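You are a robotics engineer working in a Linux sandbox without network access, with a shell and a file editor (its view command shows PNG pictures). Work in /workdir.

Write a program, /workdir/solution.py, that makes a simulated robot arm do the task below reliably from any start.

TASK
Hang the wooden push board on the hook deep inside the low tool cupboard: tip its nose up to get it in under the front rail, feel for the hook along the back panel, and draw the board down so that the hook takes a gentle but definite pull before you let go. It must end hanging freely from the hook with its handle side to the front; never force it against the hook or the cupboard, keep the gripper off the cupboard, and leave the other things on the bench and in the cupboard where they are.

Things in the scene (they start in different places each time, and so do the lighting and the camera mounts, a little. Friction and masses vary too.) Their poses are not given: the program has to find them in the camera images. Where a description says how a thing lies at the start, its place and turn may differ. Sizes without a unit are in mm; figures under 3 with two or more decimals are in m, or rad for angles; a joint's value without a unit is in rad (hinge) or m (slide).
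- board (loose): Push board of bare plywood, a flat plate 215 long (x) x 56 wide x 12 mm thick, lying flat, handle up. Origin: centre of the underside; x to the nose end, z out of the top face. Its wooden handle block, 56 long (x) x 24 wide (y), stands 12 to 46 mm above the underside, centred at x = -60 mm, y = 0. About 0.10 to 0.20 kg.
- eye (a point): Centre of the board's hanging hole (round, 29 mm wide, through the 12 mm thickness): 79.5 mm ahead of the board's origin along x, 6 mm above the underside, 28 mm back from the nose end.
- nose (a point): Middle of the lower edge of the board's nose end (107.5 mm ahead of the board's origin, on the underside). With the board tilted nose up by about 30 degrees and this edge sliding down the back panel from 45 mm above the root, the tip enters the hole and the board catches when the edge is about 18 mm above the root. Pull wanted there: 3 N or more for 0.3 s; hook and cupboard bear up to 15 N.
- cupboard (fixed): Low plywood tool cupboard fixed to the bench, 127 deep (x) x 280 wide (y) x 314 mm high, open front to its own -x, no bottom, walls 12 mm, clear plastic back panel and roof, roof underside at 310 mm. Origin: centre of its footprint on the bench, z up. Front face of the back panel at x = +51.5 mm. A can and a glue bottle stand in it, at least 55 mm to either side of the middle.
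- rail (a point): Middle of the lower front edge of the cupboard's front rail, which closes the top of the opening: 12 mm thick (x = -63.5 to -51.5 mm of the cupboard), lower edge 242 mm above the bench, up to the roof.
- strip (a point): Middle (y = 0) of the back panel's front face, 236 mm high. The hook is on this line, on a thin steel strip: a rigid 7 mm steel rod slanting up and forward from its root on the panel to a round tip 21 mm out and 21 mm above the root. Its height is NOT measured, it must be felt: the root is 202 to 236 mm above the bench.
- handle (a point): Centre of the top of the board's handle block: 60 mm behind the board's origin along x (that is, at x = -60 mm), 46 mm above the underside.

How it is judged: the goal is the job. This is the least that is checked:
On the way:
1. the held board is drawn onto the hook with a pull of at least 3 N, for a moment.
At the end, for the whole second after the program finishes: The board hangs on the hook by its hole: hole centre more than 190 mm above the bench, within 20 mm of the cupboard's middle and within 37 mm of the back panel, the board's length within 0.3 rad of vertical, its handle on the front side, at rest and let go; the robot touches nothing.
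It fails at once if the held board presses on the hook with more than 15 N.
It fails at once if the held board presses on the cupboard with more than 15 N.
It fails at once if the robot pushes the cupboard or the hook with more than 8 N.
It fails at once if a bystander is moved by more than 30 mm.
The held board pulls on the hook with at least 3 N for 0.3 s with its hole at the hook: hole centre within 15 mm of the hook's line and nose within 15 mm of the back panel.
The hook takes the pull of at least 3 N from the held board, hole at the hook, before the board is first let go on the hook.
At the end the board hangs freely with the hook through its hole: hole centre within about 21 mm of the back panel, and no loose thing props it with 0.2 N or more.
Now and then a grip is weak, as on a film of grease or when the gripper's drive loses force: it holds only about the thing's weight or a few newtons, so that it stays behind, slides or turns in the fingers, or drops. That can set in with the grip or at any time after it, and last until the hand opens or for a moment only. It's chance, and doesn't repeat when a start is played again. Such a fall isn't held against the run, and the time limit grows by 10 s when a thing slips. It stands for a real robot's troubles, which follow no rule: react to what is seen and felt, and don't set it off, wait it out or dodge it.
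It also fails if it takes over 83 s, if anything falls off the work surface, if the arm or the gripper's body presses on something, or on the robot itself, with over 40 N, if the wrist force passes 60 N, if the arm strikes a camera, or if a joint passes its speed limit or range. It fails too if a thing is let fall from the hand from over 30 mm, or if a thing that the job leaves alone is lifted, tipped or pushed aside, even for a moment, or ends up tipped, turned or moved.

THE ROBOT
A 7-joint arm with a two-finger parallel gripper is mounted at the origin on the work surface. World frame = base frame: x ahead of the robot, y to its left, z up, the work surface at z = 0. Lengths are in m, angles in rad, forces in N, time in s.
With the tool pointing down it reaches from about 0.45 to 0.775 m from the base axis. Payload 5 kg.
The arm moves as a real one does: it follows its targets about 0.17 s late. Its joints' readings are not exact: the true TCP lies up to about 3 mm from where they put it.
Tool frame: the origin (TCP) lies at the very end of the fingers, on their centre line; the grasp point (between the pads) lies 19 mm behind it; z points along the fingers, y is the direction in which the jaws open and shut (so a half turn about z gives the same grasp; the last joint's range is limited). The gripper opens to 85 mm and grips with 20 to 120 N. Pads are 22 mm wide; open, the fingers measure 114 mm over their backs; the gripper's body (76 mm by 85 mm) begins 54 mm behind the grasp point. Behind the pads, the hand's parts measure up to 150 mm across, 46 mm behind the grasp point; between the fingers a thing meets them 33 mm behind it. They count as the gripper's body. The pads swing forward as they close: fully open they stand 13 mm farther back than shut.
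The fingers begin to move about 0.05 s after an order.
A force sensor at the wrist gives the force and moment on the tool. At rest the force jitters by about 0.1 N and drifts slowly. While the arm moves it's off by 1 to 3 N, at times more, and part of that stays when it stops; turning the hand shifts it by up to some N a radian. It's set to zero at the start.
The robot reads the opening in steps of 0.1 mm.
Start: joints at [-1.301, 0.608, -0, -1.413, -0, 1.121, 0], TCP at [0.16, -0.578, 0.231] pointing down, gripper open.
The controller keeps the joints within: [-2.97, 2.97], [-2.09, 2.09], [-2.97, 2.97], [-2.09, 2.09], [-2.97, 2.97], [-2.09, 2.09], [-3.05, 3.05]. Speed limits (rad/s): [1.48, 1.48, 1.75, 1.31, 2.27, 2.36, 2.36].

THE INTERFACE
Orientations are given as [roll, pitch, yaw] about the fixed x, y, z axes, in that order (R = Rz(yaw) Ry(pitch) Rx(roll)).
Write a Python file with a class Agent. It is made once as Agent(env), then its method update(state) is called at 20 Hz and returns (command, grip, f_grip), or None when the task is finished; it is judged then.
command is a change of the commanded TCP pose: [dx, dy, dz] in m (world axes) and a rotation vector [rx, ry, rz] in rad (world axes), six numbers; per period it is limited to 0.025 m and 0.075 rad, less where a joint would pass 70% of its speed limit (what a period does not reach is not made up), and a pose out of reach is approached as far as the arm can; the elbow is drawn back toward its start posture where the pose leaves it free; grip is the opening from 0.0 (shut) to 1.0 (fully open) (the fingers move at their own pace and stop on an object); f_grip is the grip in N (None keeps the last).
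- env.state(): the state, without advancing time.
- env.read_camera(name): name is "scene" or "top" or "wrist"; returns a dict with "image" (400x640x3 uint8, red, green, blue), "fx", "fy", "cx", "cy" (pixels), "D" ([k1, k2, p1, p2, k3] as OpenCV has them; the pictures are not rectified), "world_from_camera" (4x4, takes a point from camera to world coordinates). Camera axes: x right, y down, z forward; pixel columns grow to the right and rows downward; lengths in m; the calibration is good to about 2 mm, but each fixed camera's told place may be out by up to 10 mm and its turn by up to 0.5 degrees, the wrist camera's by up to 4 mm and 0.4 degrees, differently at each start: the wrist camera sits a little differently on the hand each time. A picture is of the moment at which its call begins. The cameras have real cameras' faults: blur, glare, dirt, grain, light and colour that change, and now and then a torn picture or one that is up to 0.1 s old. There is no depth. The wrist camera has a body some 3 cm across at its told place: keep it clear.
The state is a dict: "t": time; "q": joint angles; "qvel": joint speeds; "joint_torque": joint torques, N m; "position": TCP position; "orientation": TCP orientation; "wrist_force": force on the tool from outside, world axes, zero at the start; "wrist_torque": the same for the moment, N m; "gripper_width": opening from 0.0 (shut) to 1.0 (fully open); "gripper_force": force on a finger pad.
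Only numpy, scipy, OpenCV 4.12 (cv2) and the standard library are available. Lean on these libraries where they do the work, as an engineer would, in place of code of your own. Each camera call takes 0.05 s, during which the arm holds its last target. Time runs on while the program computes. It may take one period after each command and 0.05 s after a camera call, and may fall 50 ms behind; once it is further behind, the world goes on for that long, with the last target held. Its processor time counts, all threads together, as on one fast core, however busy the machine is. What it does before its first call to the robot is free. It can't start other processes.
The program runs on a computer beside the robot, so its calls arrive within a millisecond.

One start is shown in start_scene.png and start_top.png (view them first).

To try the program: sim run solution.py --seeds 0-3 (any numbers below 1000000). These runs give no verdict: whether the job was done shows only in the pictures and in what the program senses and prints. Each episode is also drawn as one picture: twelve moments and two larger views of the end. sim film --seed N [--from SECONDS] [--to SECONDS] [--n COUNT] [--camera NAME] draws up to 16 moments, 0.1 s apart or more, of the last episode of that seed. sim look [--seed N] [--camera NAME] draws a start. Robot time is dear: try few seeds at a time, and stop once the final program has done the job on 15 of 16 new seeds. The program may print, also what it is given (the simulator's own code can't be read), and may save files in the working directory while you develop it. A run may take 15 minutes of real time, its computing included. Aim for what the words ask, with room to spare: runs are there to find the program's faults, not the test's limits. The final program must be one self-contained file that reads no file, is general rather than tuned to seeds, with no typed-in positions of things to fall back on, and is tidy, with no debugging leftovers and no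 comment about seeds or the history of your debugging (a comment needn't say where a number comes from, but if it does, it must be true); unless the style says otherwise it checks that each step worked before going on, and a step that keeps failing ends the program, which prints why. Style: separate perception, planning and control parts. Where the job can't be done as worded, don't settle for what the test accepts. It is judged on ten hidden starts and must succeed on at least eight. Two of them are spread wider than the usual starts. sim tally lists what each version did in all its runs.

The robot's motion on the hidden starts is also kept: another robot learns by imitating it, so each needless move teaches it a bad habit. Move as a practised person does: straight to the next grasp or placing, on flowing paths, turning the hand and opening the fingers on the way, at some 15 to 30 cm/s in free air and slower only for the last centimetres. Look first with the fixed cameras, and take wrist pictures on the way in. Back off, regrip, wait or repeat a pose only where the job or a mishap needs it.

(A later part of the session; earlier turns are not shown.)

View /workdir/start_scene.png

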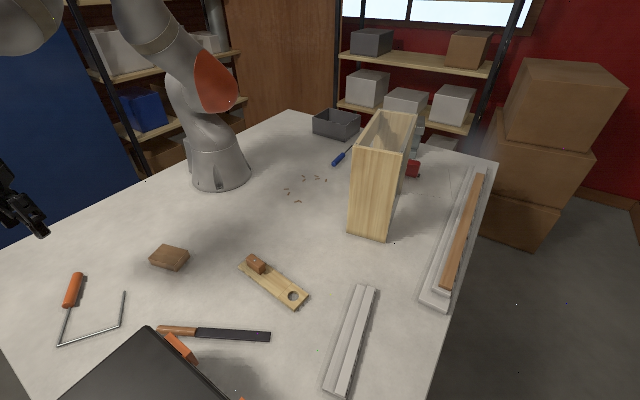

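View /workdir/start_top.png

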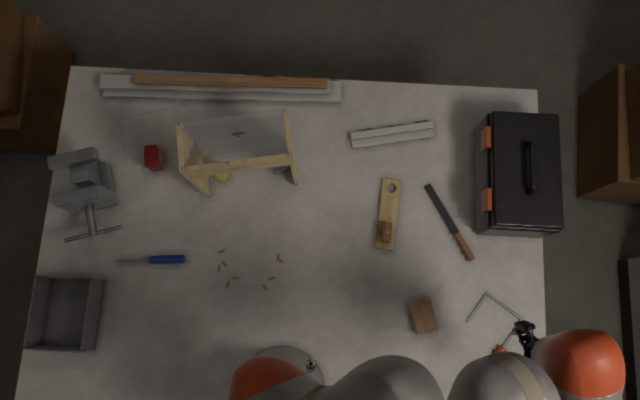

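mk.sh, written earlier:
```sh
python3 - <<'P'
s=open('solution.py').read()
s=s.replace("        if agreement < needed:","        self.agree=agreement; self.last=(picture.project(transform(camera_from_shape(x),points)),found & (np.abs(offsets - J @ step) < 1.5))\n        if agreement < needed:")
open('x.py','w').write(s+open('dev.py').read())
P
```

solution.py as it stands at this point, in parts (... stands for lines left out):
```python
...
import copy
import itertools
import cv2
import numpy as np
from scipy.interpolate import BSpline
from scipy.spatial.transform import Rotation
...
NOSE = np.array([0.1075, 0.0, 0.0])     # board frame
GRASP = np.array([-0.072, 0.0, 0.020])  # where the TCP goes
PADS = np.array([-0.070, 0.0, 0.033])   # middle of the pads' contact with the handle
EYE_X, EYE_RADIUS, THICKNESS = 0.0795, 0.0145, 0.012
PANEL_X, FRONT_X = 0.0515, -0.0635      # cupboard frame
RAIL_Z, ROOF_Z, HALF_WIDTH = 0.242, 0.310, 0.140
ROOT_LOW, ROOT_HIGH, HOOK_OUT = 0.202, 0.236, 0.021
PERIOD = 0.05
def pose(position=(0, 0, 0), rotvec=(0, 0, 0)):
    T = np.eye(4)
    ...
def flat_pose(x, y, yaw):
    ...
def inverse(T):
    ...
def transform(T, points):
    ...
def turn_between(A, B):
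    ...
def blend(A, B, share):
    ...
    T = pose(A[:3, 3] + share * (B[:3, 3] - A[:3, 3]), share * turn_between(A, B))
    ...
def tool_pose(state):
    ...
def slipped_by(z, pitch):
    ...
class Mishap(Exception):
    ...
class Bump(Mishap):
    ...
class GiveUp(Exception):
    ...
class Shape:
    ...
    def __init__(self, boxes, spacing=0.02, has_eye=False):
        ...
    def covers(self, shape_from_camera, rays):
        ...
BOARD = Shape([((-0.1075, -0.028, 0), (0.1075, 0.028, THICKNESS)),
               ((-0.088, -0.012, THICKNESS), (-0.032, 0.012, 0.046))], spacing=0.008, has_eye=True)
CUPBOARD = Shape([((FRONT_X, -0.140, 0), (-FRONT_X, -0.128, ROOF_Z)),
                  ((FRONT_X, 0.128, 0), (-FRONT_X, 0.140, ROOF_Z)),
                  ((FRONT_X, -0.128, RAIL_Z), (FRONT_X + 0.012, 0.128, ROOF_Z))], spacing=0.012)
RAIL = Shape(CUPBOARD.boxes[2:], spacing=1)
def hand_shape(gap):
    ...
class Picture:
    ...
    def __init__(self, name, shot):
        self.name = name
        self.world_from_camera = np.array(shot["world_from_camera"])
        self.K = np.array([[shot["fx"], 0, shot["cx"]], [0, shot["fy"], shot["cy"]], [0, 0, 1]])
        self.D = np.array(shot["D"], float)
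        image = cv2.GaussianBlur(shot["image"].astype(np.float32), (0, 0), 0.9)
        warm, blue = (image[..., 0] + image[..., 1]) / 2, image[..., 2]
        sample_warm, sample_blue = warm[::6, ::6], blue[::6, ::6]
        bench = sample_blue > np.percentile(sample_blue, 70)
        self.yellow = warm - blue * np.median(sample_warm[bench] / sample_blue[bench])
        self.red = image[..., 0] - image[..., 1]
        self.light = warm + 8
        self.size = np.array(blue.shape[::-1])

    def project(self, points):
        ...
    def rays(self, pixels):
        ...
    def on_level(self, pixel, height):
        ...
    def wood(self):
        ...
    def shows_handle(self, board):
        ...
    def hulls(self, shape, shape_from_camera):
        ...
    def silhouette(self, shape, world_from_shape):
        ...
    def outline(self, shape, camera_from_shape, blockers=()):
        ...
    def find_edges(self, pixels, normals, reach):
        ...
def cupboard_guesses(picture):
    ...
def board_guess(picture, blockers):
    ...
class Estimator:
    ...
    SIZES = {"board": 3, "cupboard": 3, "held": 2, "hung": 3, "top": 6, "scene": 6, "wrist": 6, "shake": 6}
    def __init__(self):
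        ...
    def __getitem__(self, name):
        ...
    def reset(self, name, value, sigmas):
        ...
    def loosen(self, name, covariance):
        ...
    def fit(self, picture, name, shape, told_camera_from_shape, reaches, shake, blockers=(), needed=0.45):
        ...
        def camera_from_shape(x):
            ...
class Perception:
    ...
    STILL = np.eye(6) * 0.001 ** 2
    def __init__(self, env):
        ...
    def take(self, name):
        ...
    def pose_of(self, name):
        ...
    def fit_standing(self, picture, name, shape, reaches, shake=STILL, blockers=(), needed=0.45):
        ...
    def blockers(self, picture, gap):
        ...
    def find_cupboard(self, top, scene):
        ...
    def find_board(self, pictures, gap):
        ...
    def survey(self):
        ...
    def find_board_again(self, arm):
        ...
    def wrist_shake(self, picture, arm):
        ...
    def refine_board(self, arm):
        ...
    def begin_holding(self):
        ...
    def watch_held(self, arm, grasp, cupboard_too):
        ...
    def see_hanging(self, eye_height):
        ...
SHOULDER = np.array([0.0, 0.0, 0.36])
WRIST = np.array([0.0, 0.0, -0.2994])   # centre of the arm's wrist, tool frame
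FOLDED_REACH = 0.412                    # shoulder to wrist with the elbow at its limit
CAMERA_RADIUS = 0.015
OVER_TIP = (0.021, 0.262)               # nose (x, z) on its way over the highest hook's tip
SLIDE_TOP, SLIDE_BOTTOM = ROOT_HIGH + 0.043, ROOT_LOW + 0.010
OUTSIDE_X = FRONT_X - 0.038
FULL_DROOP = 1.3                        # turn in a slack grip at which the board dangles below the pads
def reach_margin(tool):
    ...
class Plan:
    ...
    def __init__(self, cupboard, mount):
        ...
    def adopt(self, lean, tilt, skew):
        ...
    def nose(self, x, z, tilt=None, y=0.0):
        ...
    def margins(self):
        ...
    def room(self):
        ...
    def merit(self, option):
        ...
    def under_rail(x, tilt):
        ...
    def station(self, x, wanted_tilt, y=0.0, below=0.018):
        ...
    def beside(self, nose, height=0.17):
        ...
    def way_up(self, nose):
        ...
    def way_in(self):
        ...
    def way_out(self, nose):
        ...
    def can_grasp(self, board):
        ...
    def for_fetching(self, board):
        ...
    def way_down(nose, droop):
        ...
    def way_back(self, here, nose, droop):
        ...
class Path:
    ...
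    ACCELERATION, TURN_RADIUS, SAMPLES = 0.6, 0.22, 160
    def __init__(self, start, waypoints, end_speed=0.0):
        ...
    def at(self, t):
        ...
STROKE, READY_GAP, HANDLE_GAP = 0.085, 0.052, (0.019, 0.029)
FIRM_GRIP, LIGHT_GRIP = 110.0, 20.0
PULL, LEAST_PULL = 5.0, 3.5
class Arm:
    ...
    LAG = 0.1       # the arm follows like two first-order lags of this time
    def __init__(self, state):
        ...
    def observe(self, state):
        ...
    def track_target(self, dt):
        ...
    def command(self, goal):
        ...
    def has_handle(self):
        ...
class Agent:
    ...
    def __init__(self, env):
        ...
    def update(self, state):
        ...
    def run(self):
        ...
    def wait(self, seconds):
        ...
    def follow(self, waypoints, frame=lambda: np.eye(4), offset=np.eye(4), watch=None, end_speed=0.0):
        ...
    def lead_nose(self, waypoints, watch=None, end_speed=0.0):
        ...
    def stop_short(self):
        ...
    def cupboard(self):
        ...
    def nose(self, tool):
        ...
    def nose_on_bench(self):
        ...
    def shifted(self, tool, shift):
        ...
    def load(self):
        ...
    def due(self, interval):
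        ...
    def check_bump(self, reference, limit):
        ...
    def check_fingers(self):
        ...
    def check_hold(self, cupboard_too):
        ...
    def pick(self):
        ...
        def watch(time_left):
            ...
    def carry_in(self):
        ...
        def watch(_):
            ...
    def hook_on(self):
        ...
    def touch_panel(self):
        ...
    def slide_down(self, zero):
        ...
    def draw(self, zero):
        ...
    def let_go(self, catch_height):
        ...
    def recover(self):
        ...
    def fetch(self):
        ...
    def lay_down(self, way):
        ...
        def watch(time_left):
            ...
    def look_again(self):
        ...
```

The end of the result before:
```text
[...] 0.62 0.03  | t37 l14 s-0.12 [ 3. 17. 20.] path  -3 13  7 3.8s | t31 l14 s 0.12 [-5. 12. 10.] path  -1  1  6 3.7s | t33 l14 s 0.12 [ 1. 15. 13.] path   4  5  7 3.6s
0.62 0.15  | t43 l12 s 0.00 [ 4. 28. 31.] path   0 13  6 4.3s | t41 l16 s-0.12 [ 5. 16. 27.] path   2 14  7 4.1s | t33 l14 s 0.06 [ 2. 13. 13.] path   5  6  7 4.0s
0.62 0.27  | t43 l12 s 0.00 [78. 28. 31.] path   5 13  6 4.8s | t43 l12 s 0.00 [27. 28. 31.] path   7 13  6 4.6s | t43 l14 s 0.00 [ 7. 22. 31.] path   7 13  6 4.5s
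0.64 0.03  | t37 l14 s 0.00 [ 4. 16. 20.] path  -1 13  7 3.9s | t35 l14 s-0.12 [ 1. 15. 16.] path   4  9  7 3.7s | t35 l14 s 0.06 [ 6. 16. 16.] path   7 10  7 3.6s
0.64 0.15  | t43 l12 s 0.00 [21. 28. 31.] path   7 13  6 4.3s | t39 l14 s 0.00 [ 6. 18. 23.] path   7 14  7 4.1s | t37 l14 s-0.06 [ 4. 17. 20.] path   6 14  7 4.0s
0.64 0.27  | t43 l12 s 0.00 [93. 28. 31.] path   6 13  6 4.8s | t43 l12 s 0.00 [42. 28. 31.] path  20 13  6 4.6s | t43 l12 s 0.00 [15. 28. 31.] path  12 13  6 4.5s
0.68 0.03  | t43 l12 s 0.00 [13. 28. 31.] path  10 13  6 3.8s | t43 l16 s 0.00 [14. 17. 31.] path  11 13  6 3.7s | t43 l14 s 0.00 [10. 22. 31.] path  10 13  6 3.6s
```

```bash
cd /workdir; sim run solution.py --seeds 200-207 | grep -v drawn; sim run solution.py --seeds 208-215 | grep -v drawn; python3 - <<'E'
import cv2,glob,numpy as np
t=[]
for s in range(200,216):
    im=cv2.imread(sorted(glob.glob(f'pics/film_*_{s}.png'))[-1])
    a=cv2.resize(im[770:950,680:920],None,fx=2,fy=2,interpolation=cv2.INTER_CUBIC); a=np.uint8(np.clip(a*(130/np.median(a)),0,255)); cv2.putText(a,str(s),(5,25),0,.8,(0,255,255),2); t.append(a)
cv2.imwrite('z.png',np.vstack([np.hstack(t[i:i+4]) for i in range(0,16,4)]))
E
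```

View /workdir/z.png

```text
seed 200: ran (15.89 s, 0.19 s of it while the program computed)
  peaks (forces smoothed over 0.04 s; joint_speed as a share of its limit): {'wrist_N': 14.91, 'joint_speed': 0.37}
  printed:
    The board hangs on the hook (14.5 s).
seed 201: ran (17.38 s, 0.48 s of it while the program computed)
  peaks (forces smoothed over 0.04 s; joint_speed as a share of its limit): {'wrist_N': 14.04, 'joint_speed': 0.35}
  printed:
    The board hangs on the hook (16.0 s).
seed 202: ran (16.15 s, 0.2 s of it while the program computed)
  peaks (forces smoothed over 0.04 s; joint_speed as a share of its limit): {'wrist_N': 12.96, 'joint_speed': 0.34}
  printed:
    The board hangs on the hook (14.8 s).
seed 203: ran (15.75 s, 0.3 s of it while the program computed)
  peaks (forces smoothed over 0.04 s; joint_speed as a share of its limit): {'wrist_N': 15.75, 'joint_speed': 0.41}
  printed:
    The board hangs on the hook (14.4 s).
seed 204: ran (17.52 s, 0.47 s of it while the program computed)
  peaks (forces smoothed over 0.04 s; joint_speed as a share of its limit): {'wrist_N': 14.66, 'joint_speed': 0.39}
  printed:
    The board hangs on the hook (16.2 s).
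seed 205: ran (16.35 s, 0.35 s of it while the program computed)
  peaks (forces smoothed over 0.04 s; joint_speed as a share of its limit): {'wrist_N': 13.09, 'joint_speed': 0.44}
  printed:
    The board hangs on the hook (15.0 s).
seed 206: ran (15.57 s, 0.37 s of it while the program computed)
  peaks (forces smoothed over 0.04 s; joint_speed as a share of its limit): {'wrist_N': 13.59, 'joint_speed': 0.41}
  printed:
    The board hangs on the hook (14.2 s).
seed 207: ran (15.16 s, 0.36 s of it while the program computed)
  peaks (forces smoothed over 0.04 s; joint_speed as a share of its limit): {'wrist_N': 14.99, 'joint_speed': 0.37}
  printed:
    The board hangs on the hook (13.8 s).
8 run
seed 208: ran (19.62 s, 0.37 s of it while the program computed)
  peaks (forces smoothed over 0.04 s; joint_speed as a share of its limit): {'wrist_N': 13.8, 'joint_speed': 0.39}
  printed:
    At 5.0 s: the board fell out of the fingers
    The board hangs on the hook (18.3 s).
seed 209: ran (16.12 s, 0.32 s of it while the program computed)
  peaks (forces smoothed over 0.04 s; joint_speed as a share of its limit): {'wrist_N': 12.55, 'joint_speed': 0.43}
  printed:
    The board hangs on the hook (14.8 s).
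seed 210: ran (17.07 s, 0.42 s of it while the program computed)
  peaks (forces smoothed over 0.04 s; joint_speed as a share of its limit): {'wrist_N': 13.26, 'joint_speed': 0.31}
  printed:
    The board hangs on the hook (15.7 s).
seed 211: ran (14.83 s, 0.18 s of it while the program computed)
  peaks (forces smoothed over 0.04 s; joint_speed as a share of its limit): {'wrist_N': 9.53, 'joint_speed': 0.59}
  printed:
    The board hangs on the hook (13.5 s).
seed 212: ran (14.91 s, 0.36 s of it while the program computed)
  peaks (forces smoothed over 0.04 s; joint_speed as a share of its limit): {'wrist_N': 16.01, 'joint_speed': 0.36}
  printed:
    The board hangs on the hook (13.6 s).
seed 213: ran (15.73 s, 0.53 s of it while the program computed)
  peaks (forces smoothed over 0.04 s; joint_speed as a share of its limit): {'wrist_N': 16.44, 'joint_speed': 0.36}
  printed:
    The board hangs on the hook (14.4 s).
seed 214: ran (15.6 s, 0.55 s of it while the program computed)
  peaks (forces smoothed over 0.04 s; joint_speed as a share of its limit): {'wrist_N': 12.46, 'joint_speed': 0.36}
  printed:
    numpy/_core/fromnumeric.py:3860: RuntimeWarning: Mean of empty slice.
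      return _methods._mean(a, axis=axis, dtype=dtype,
    numpy/_core/_methods.py:144: RuntimeWarning: invalid value encountered in divide
      ret = ret.dtype.type(ret / rcount)
    The board hangs on the hook (14.2 s).
seed 215: ran (16.17 s, 0.33 s of it while the program computed)
  peaks (forces smoothed over 0.04 s; joint_speed as a share of its limit): {'wrist_N': 14.11, 'joint_speed': 0.37}
  printed:
    The board hangs on the hook (14.8 s).
8 run
```

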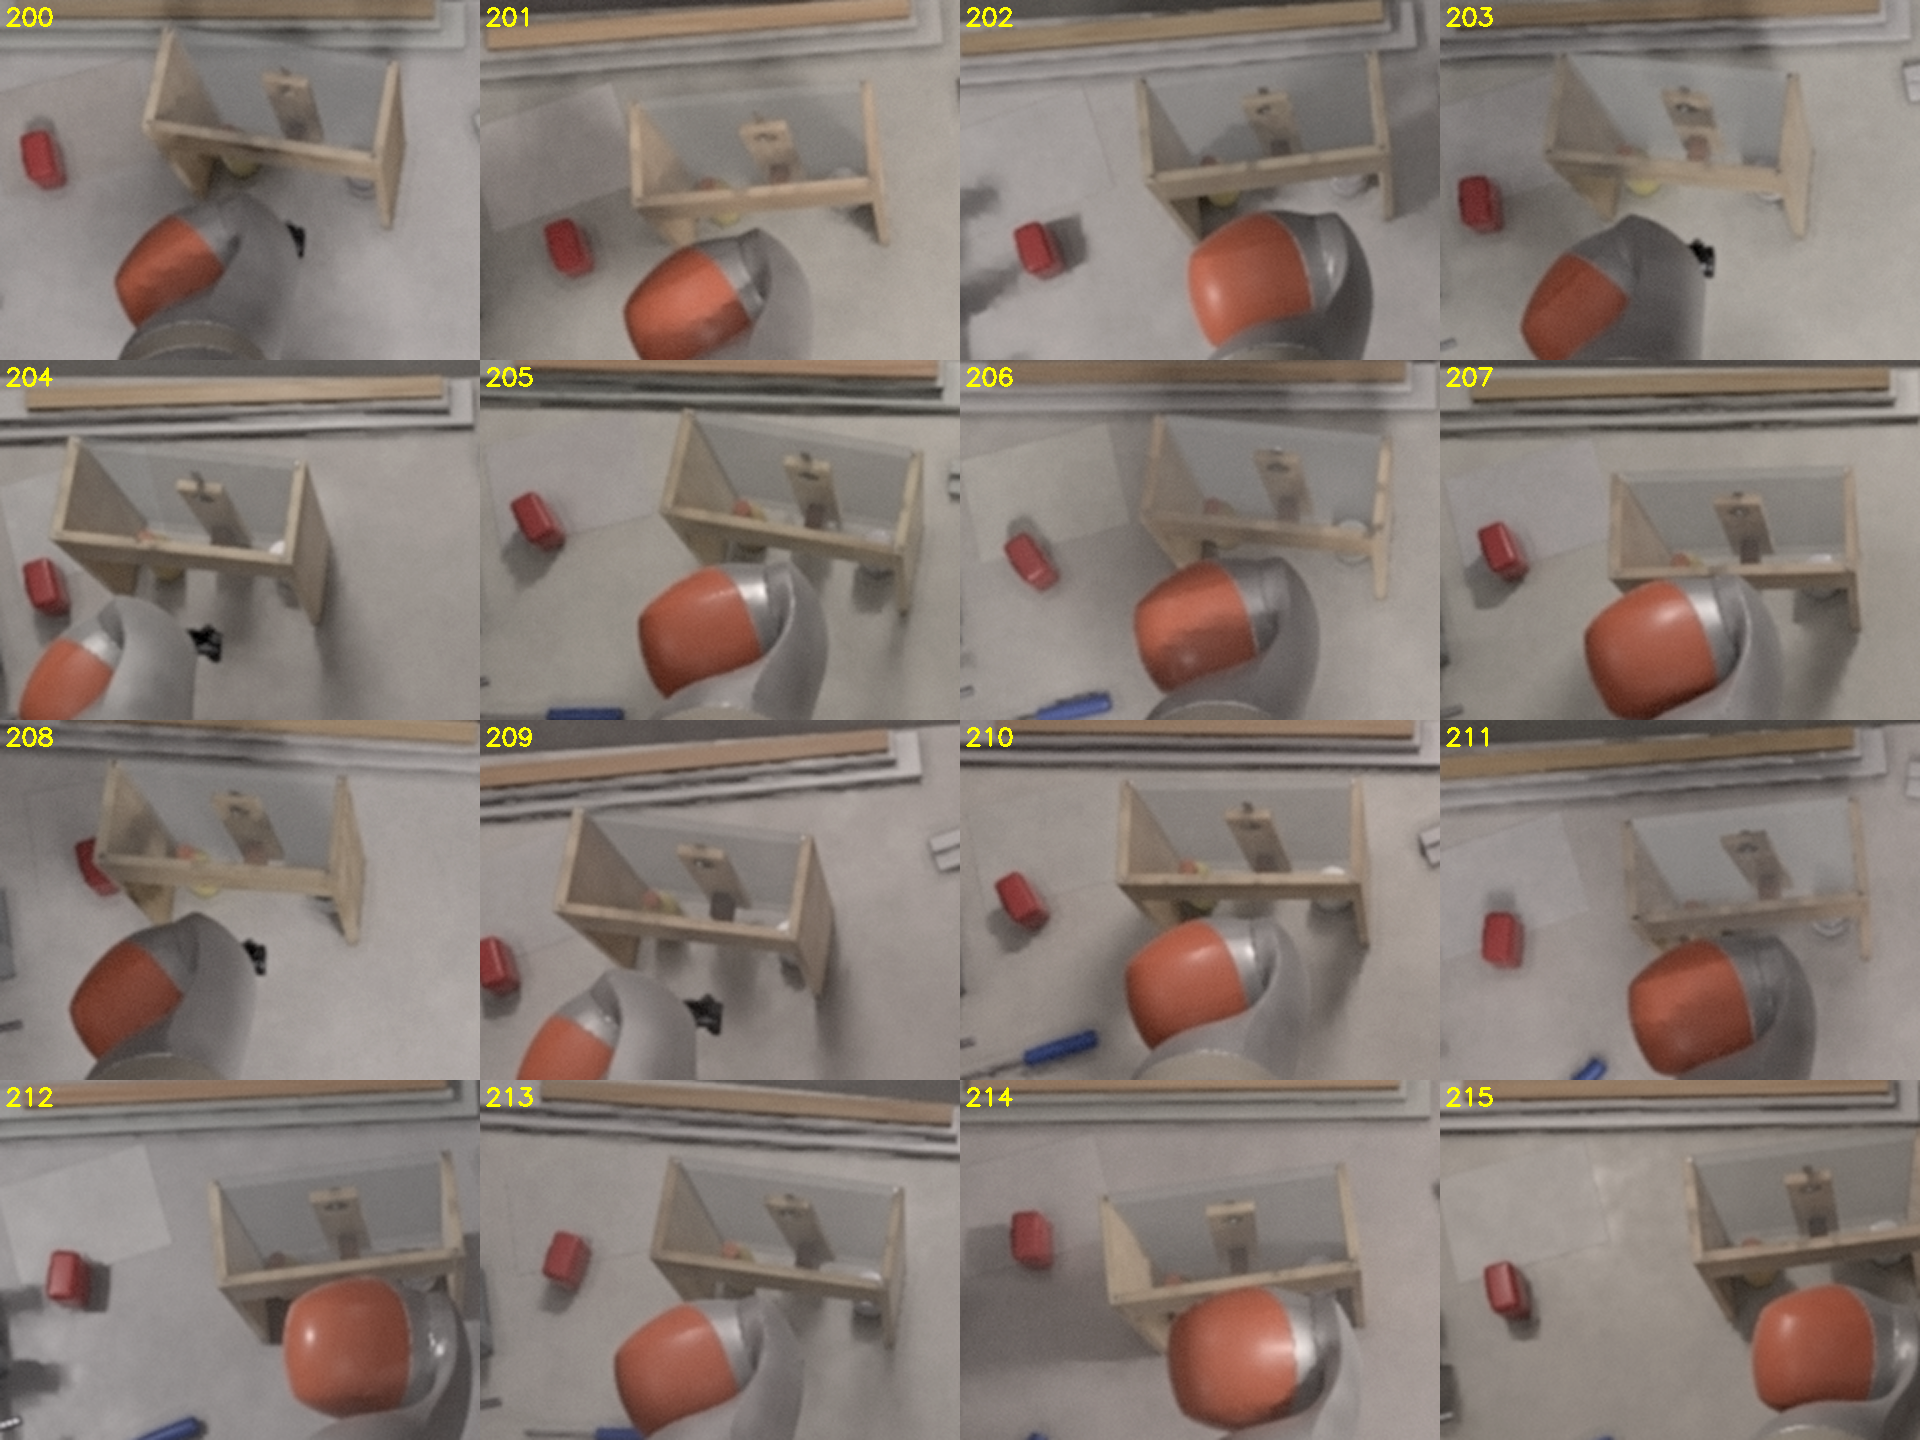

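```bash
cd /workdir; sed -i 's/bench = sample_blue > np.percentile(sample_blue, 70)/bench = sample_blue >= np.percentile(sample_blue, 70)/; s|np.median(sample_warm\[bench\] / sample_blue\[bench\])|np.median(sample_warm[bench] / (sample_blue[bench] + 1e-3))|' solution.py; grep -n "bench\b.*sample\|sample.*\[bench" solution.py; rm -f d/r*; sh mk.sh; sim run x.py --seeds 211,214 | grep -v drawn; sim run solution.py --seeds 216-219 | grep -v drawn; python3 - <<'E'
import pickle,glob,numpy as np,cv2
for f in glob.glob('d/r*.pkl'):
    log=pickle.load(open(f,'rb'))[0]
    l=max(log,key=lambda l:np.linalg.norm(l[4][:3])); print(l[0],l[1]['t'],l[3].round(),l[4].round(1),'in cupboard max',max(np.linalg.norm(l[4][:3]) for l in log if l[3][2]>150 and l[0]!='pick').round(1))
t=[cv2.imread(sorted(glob.glob(f'pics/film_*_{s}.png'))[-1])[740:980,660:960] for s in range(216,220)]
cv2.imwrite('z.png',cv2.resize(np.hstack(t),None,fx=1.5,fy=1.5))
E
grep -n -i "seed\|todo\|open(\|pickle" solution.py; awk 'length>120' solution.py; sim tally | tail -8
```

View /workdir/z.png

```text
151:        bench = sample_blue >= np.percentile(sample_blue, 70)
152:        self.yellow = warm - blue * np.median(sample_warm[bench] / (sample_blue[bench] + 1e-3))
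seed 211: ran (15.02 s, 0.17 s of it while the program computed)
  peaks (forces smoothed over 0.04 s; joint_speed as a share of its limit): {'wrist_N': 9.53, 'joint_speed': 0.59}
  printed:
    The board hangs on the hook (13.7 s).
    235246 @0.1 pick@0.4 carry_in@4.0 touch_panel@7.8 slide_down@8.9 draw@10.8 let_go@12.2 @13.7
    tilt 35 lean 14 skew -0.12 margins [ 1.9 15.  16.1] q4 -2.059 q6 0.38 held [ -0.7 -26.7] minsq 107.37053275108337
    touch [ 47.7  -1.  278.8] maxF 3.5 catch [ 47.1  -1.  256.8] F [ 3.8 -0.7  4.9 -1.5] max 6.4
    fits tcu88 scu79 sbo100 sbo80 tbo97 wbo100 wbo100 wbo100 wbo100 wbo87 whe100 whe100 whe100 whe100 whe100 whe100 whe100 whe100 whe100 whe100 wcu93 whe100 wcu80 whe100 wcu80 whe100 wcu80 thu78 thu90
seed 214: ran (15.3 s, 0.45 s of it while the program computed)
  peaks (forces smoothed over 0.04 s; joint_speed as a share of its limit): {'wrist_N': 12.42, 'joint_speed': 0.36}
  printed:
    The board hangs on the hook (13.9 s).
    242302 @0.1 pick@0.7 carry_in@4.2 touch_panel@8.3 slide_down@9.2 draw@11.0 let_go@12.4 @13.9
    tilt 31 lean 16 skew 0.12 margins [-4.8  6.4  9.6] q4 -2.083 q6 0.51 held [-1.7 21.4] minsq 107.18327164649963
    touch [ 46.2   1.1 278.9] maxF 2.9 catch [ 45.7   1.2 257.2] F [ 4.   0.7  4.6 -1.5] max 6.3
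    fits tcu87 scu78 sbo79 sbo96 tbo80 tbo100 sbo96 wbo95 wbo100 wbo75 wbo88 wbo69 whe96 whe100 whe83 whe100 whe86 whe93 whe86 whe90 whe56 whe96 whe100 wcu100 whe96 wcu87 whe96 wcu85 whe54 wcu71 thu94 thu93
2 run
seed 216: ran (16.12 s, 0.32 s of it while the program computed)
  peaks (forces smoothed over 0.04 s; joint_speed as a share of its limit): {'wrist_N': 14.2, 'joint_speed': 0.36}
  printed:
    The board hangs on the hook (14.8 s).
seed 217: ran (21.15 s, 0.5 s of it while the program computed)
  peaks (forces smoothed over 0.04 s; joint_speed as a share of its limit): {'wrist_N': 17.78, 'joint_speed': 0.35}
  printed:
    At 5.0 s: the board slipped in the fingers
    The board hangs on the hook (19.8 s).
seed 218: ran (17.23 s, 0.48 s of it while the program computed)
  peaks (forces smoothed over 0.04 s; joint_speed as a share of its limit): {'wrist_N': 12.79, 'joint_speed': 0.34}
  printed:
    The board hangs on the hook (15.9 s).
seed 219: ran (17.72 s, 0.42 s of it while the program computed)
  peaks (forces smoothed over 0.04 s; joint_speed as a share of its limit): {'wrist_N': 11.74, 'joint_speed': 0.35}
  printed:
    The board hangs on the hook (16.4 s).
4 run
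carry_in 3.9667 [  -3. -327.    0.] [-0.3  1.5  9.1  0.3] in cupboard max 5.6
carry_in 4.15 [ -45. -438.    0.] [-0.8  1.2 11.9  0.4] in cupboard max 5.3
version 6, xf.py: 4 runs, on seeds 5-8; peak wrist force 65 N, highest fall 128 mm, largest shift of a thing to be left alone 0 mm
version 7, xf.py: 6 runs, on seeds 5-10; peak wrist force 48 N, highest fall 108 mm, largest shift of a thing to be left alone 0 mm
version 8, xf.py: 4 runs, on seeds 6-9; peak wrist force 62 N, highest fall 12 mm, largest shift of a thing to be left alone 0 mm
version 9, xf.py: 3 runs, on seeds 6-8; peak wrist force 23 N, highest fall 112 mm, largest shift of a thing to be left alone 0 mm
version 10, solution.py: 8 runs, on seeds 100-107; peak wrist force 16 N, highest fall 4 mm, largest shift of a thing to be left alone 0 mm
version 11, solution.py: 16 runs, on seeds 200-215; peak wrist force 16 N, highest fall 5 mm, largest shift of a thing to be left alone 0 mm
version 12, x.py: 2 runs, on seeds 211,214; peak wrist force 12 N, highest fall 5 mm, largest shift of a thing to be left alone 0 mm
version 13, solution.py as it stands: 4 runs, on seeds 216-219; peak wrist force 18 N, highest fall 3 mm, largest shift of a thing to be left alone 0 mm
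```

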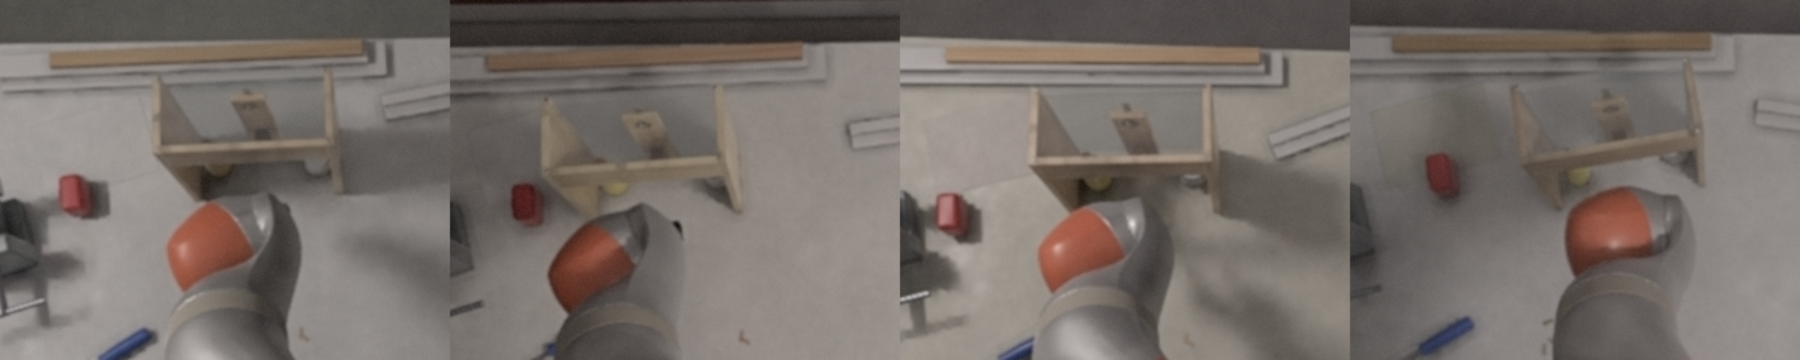

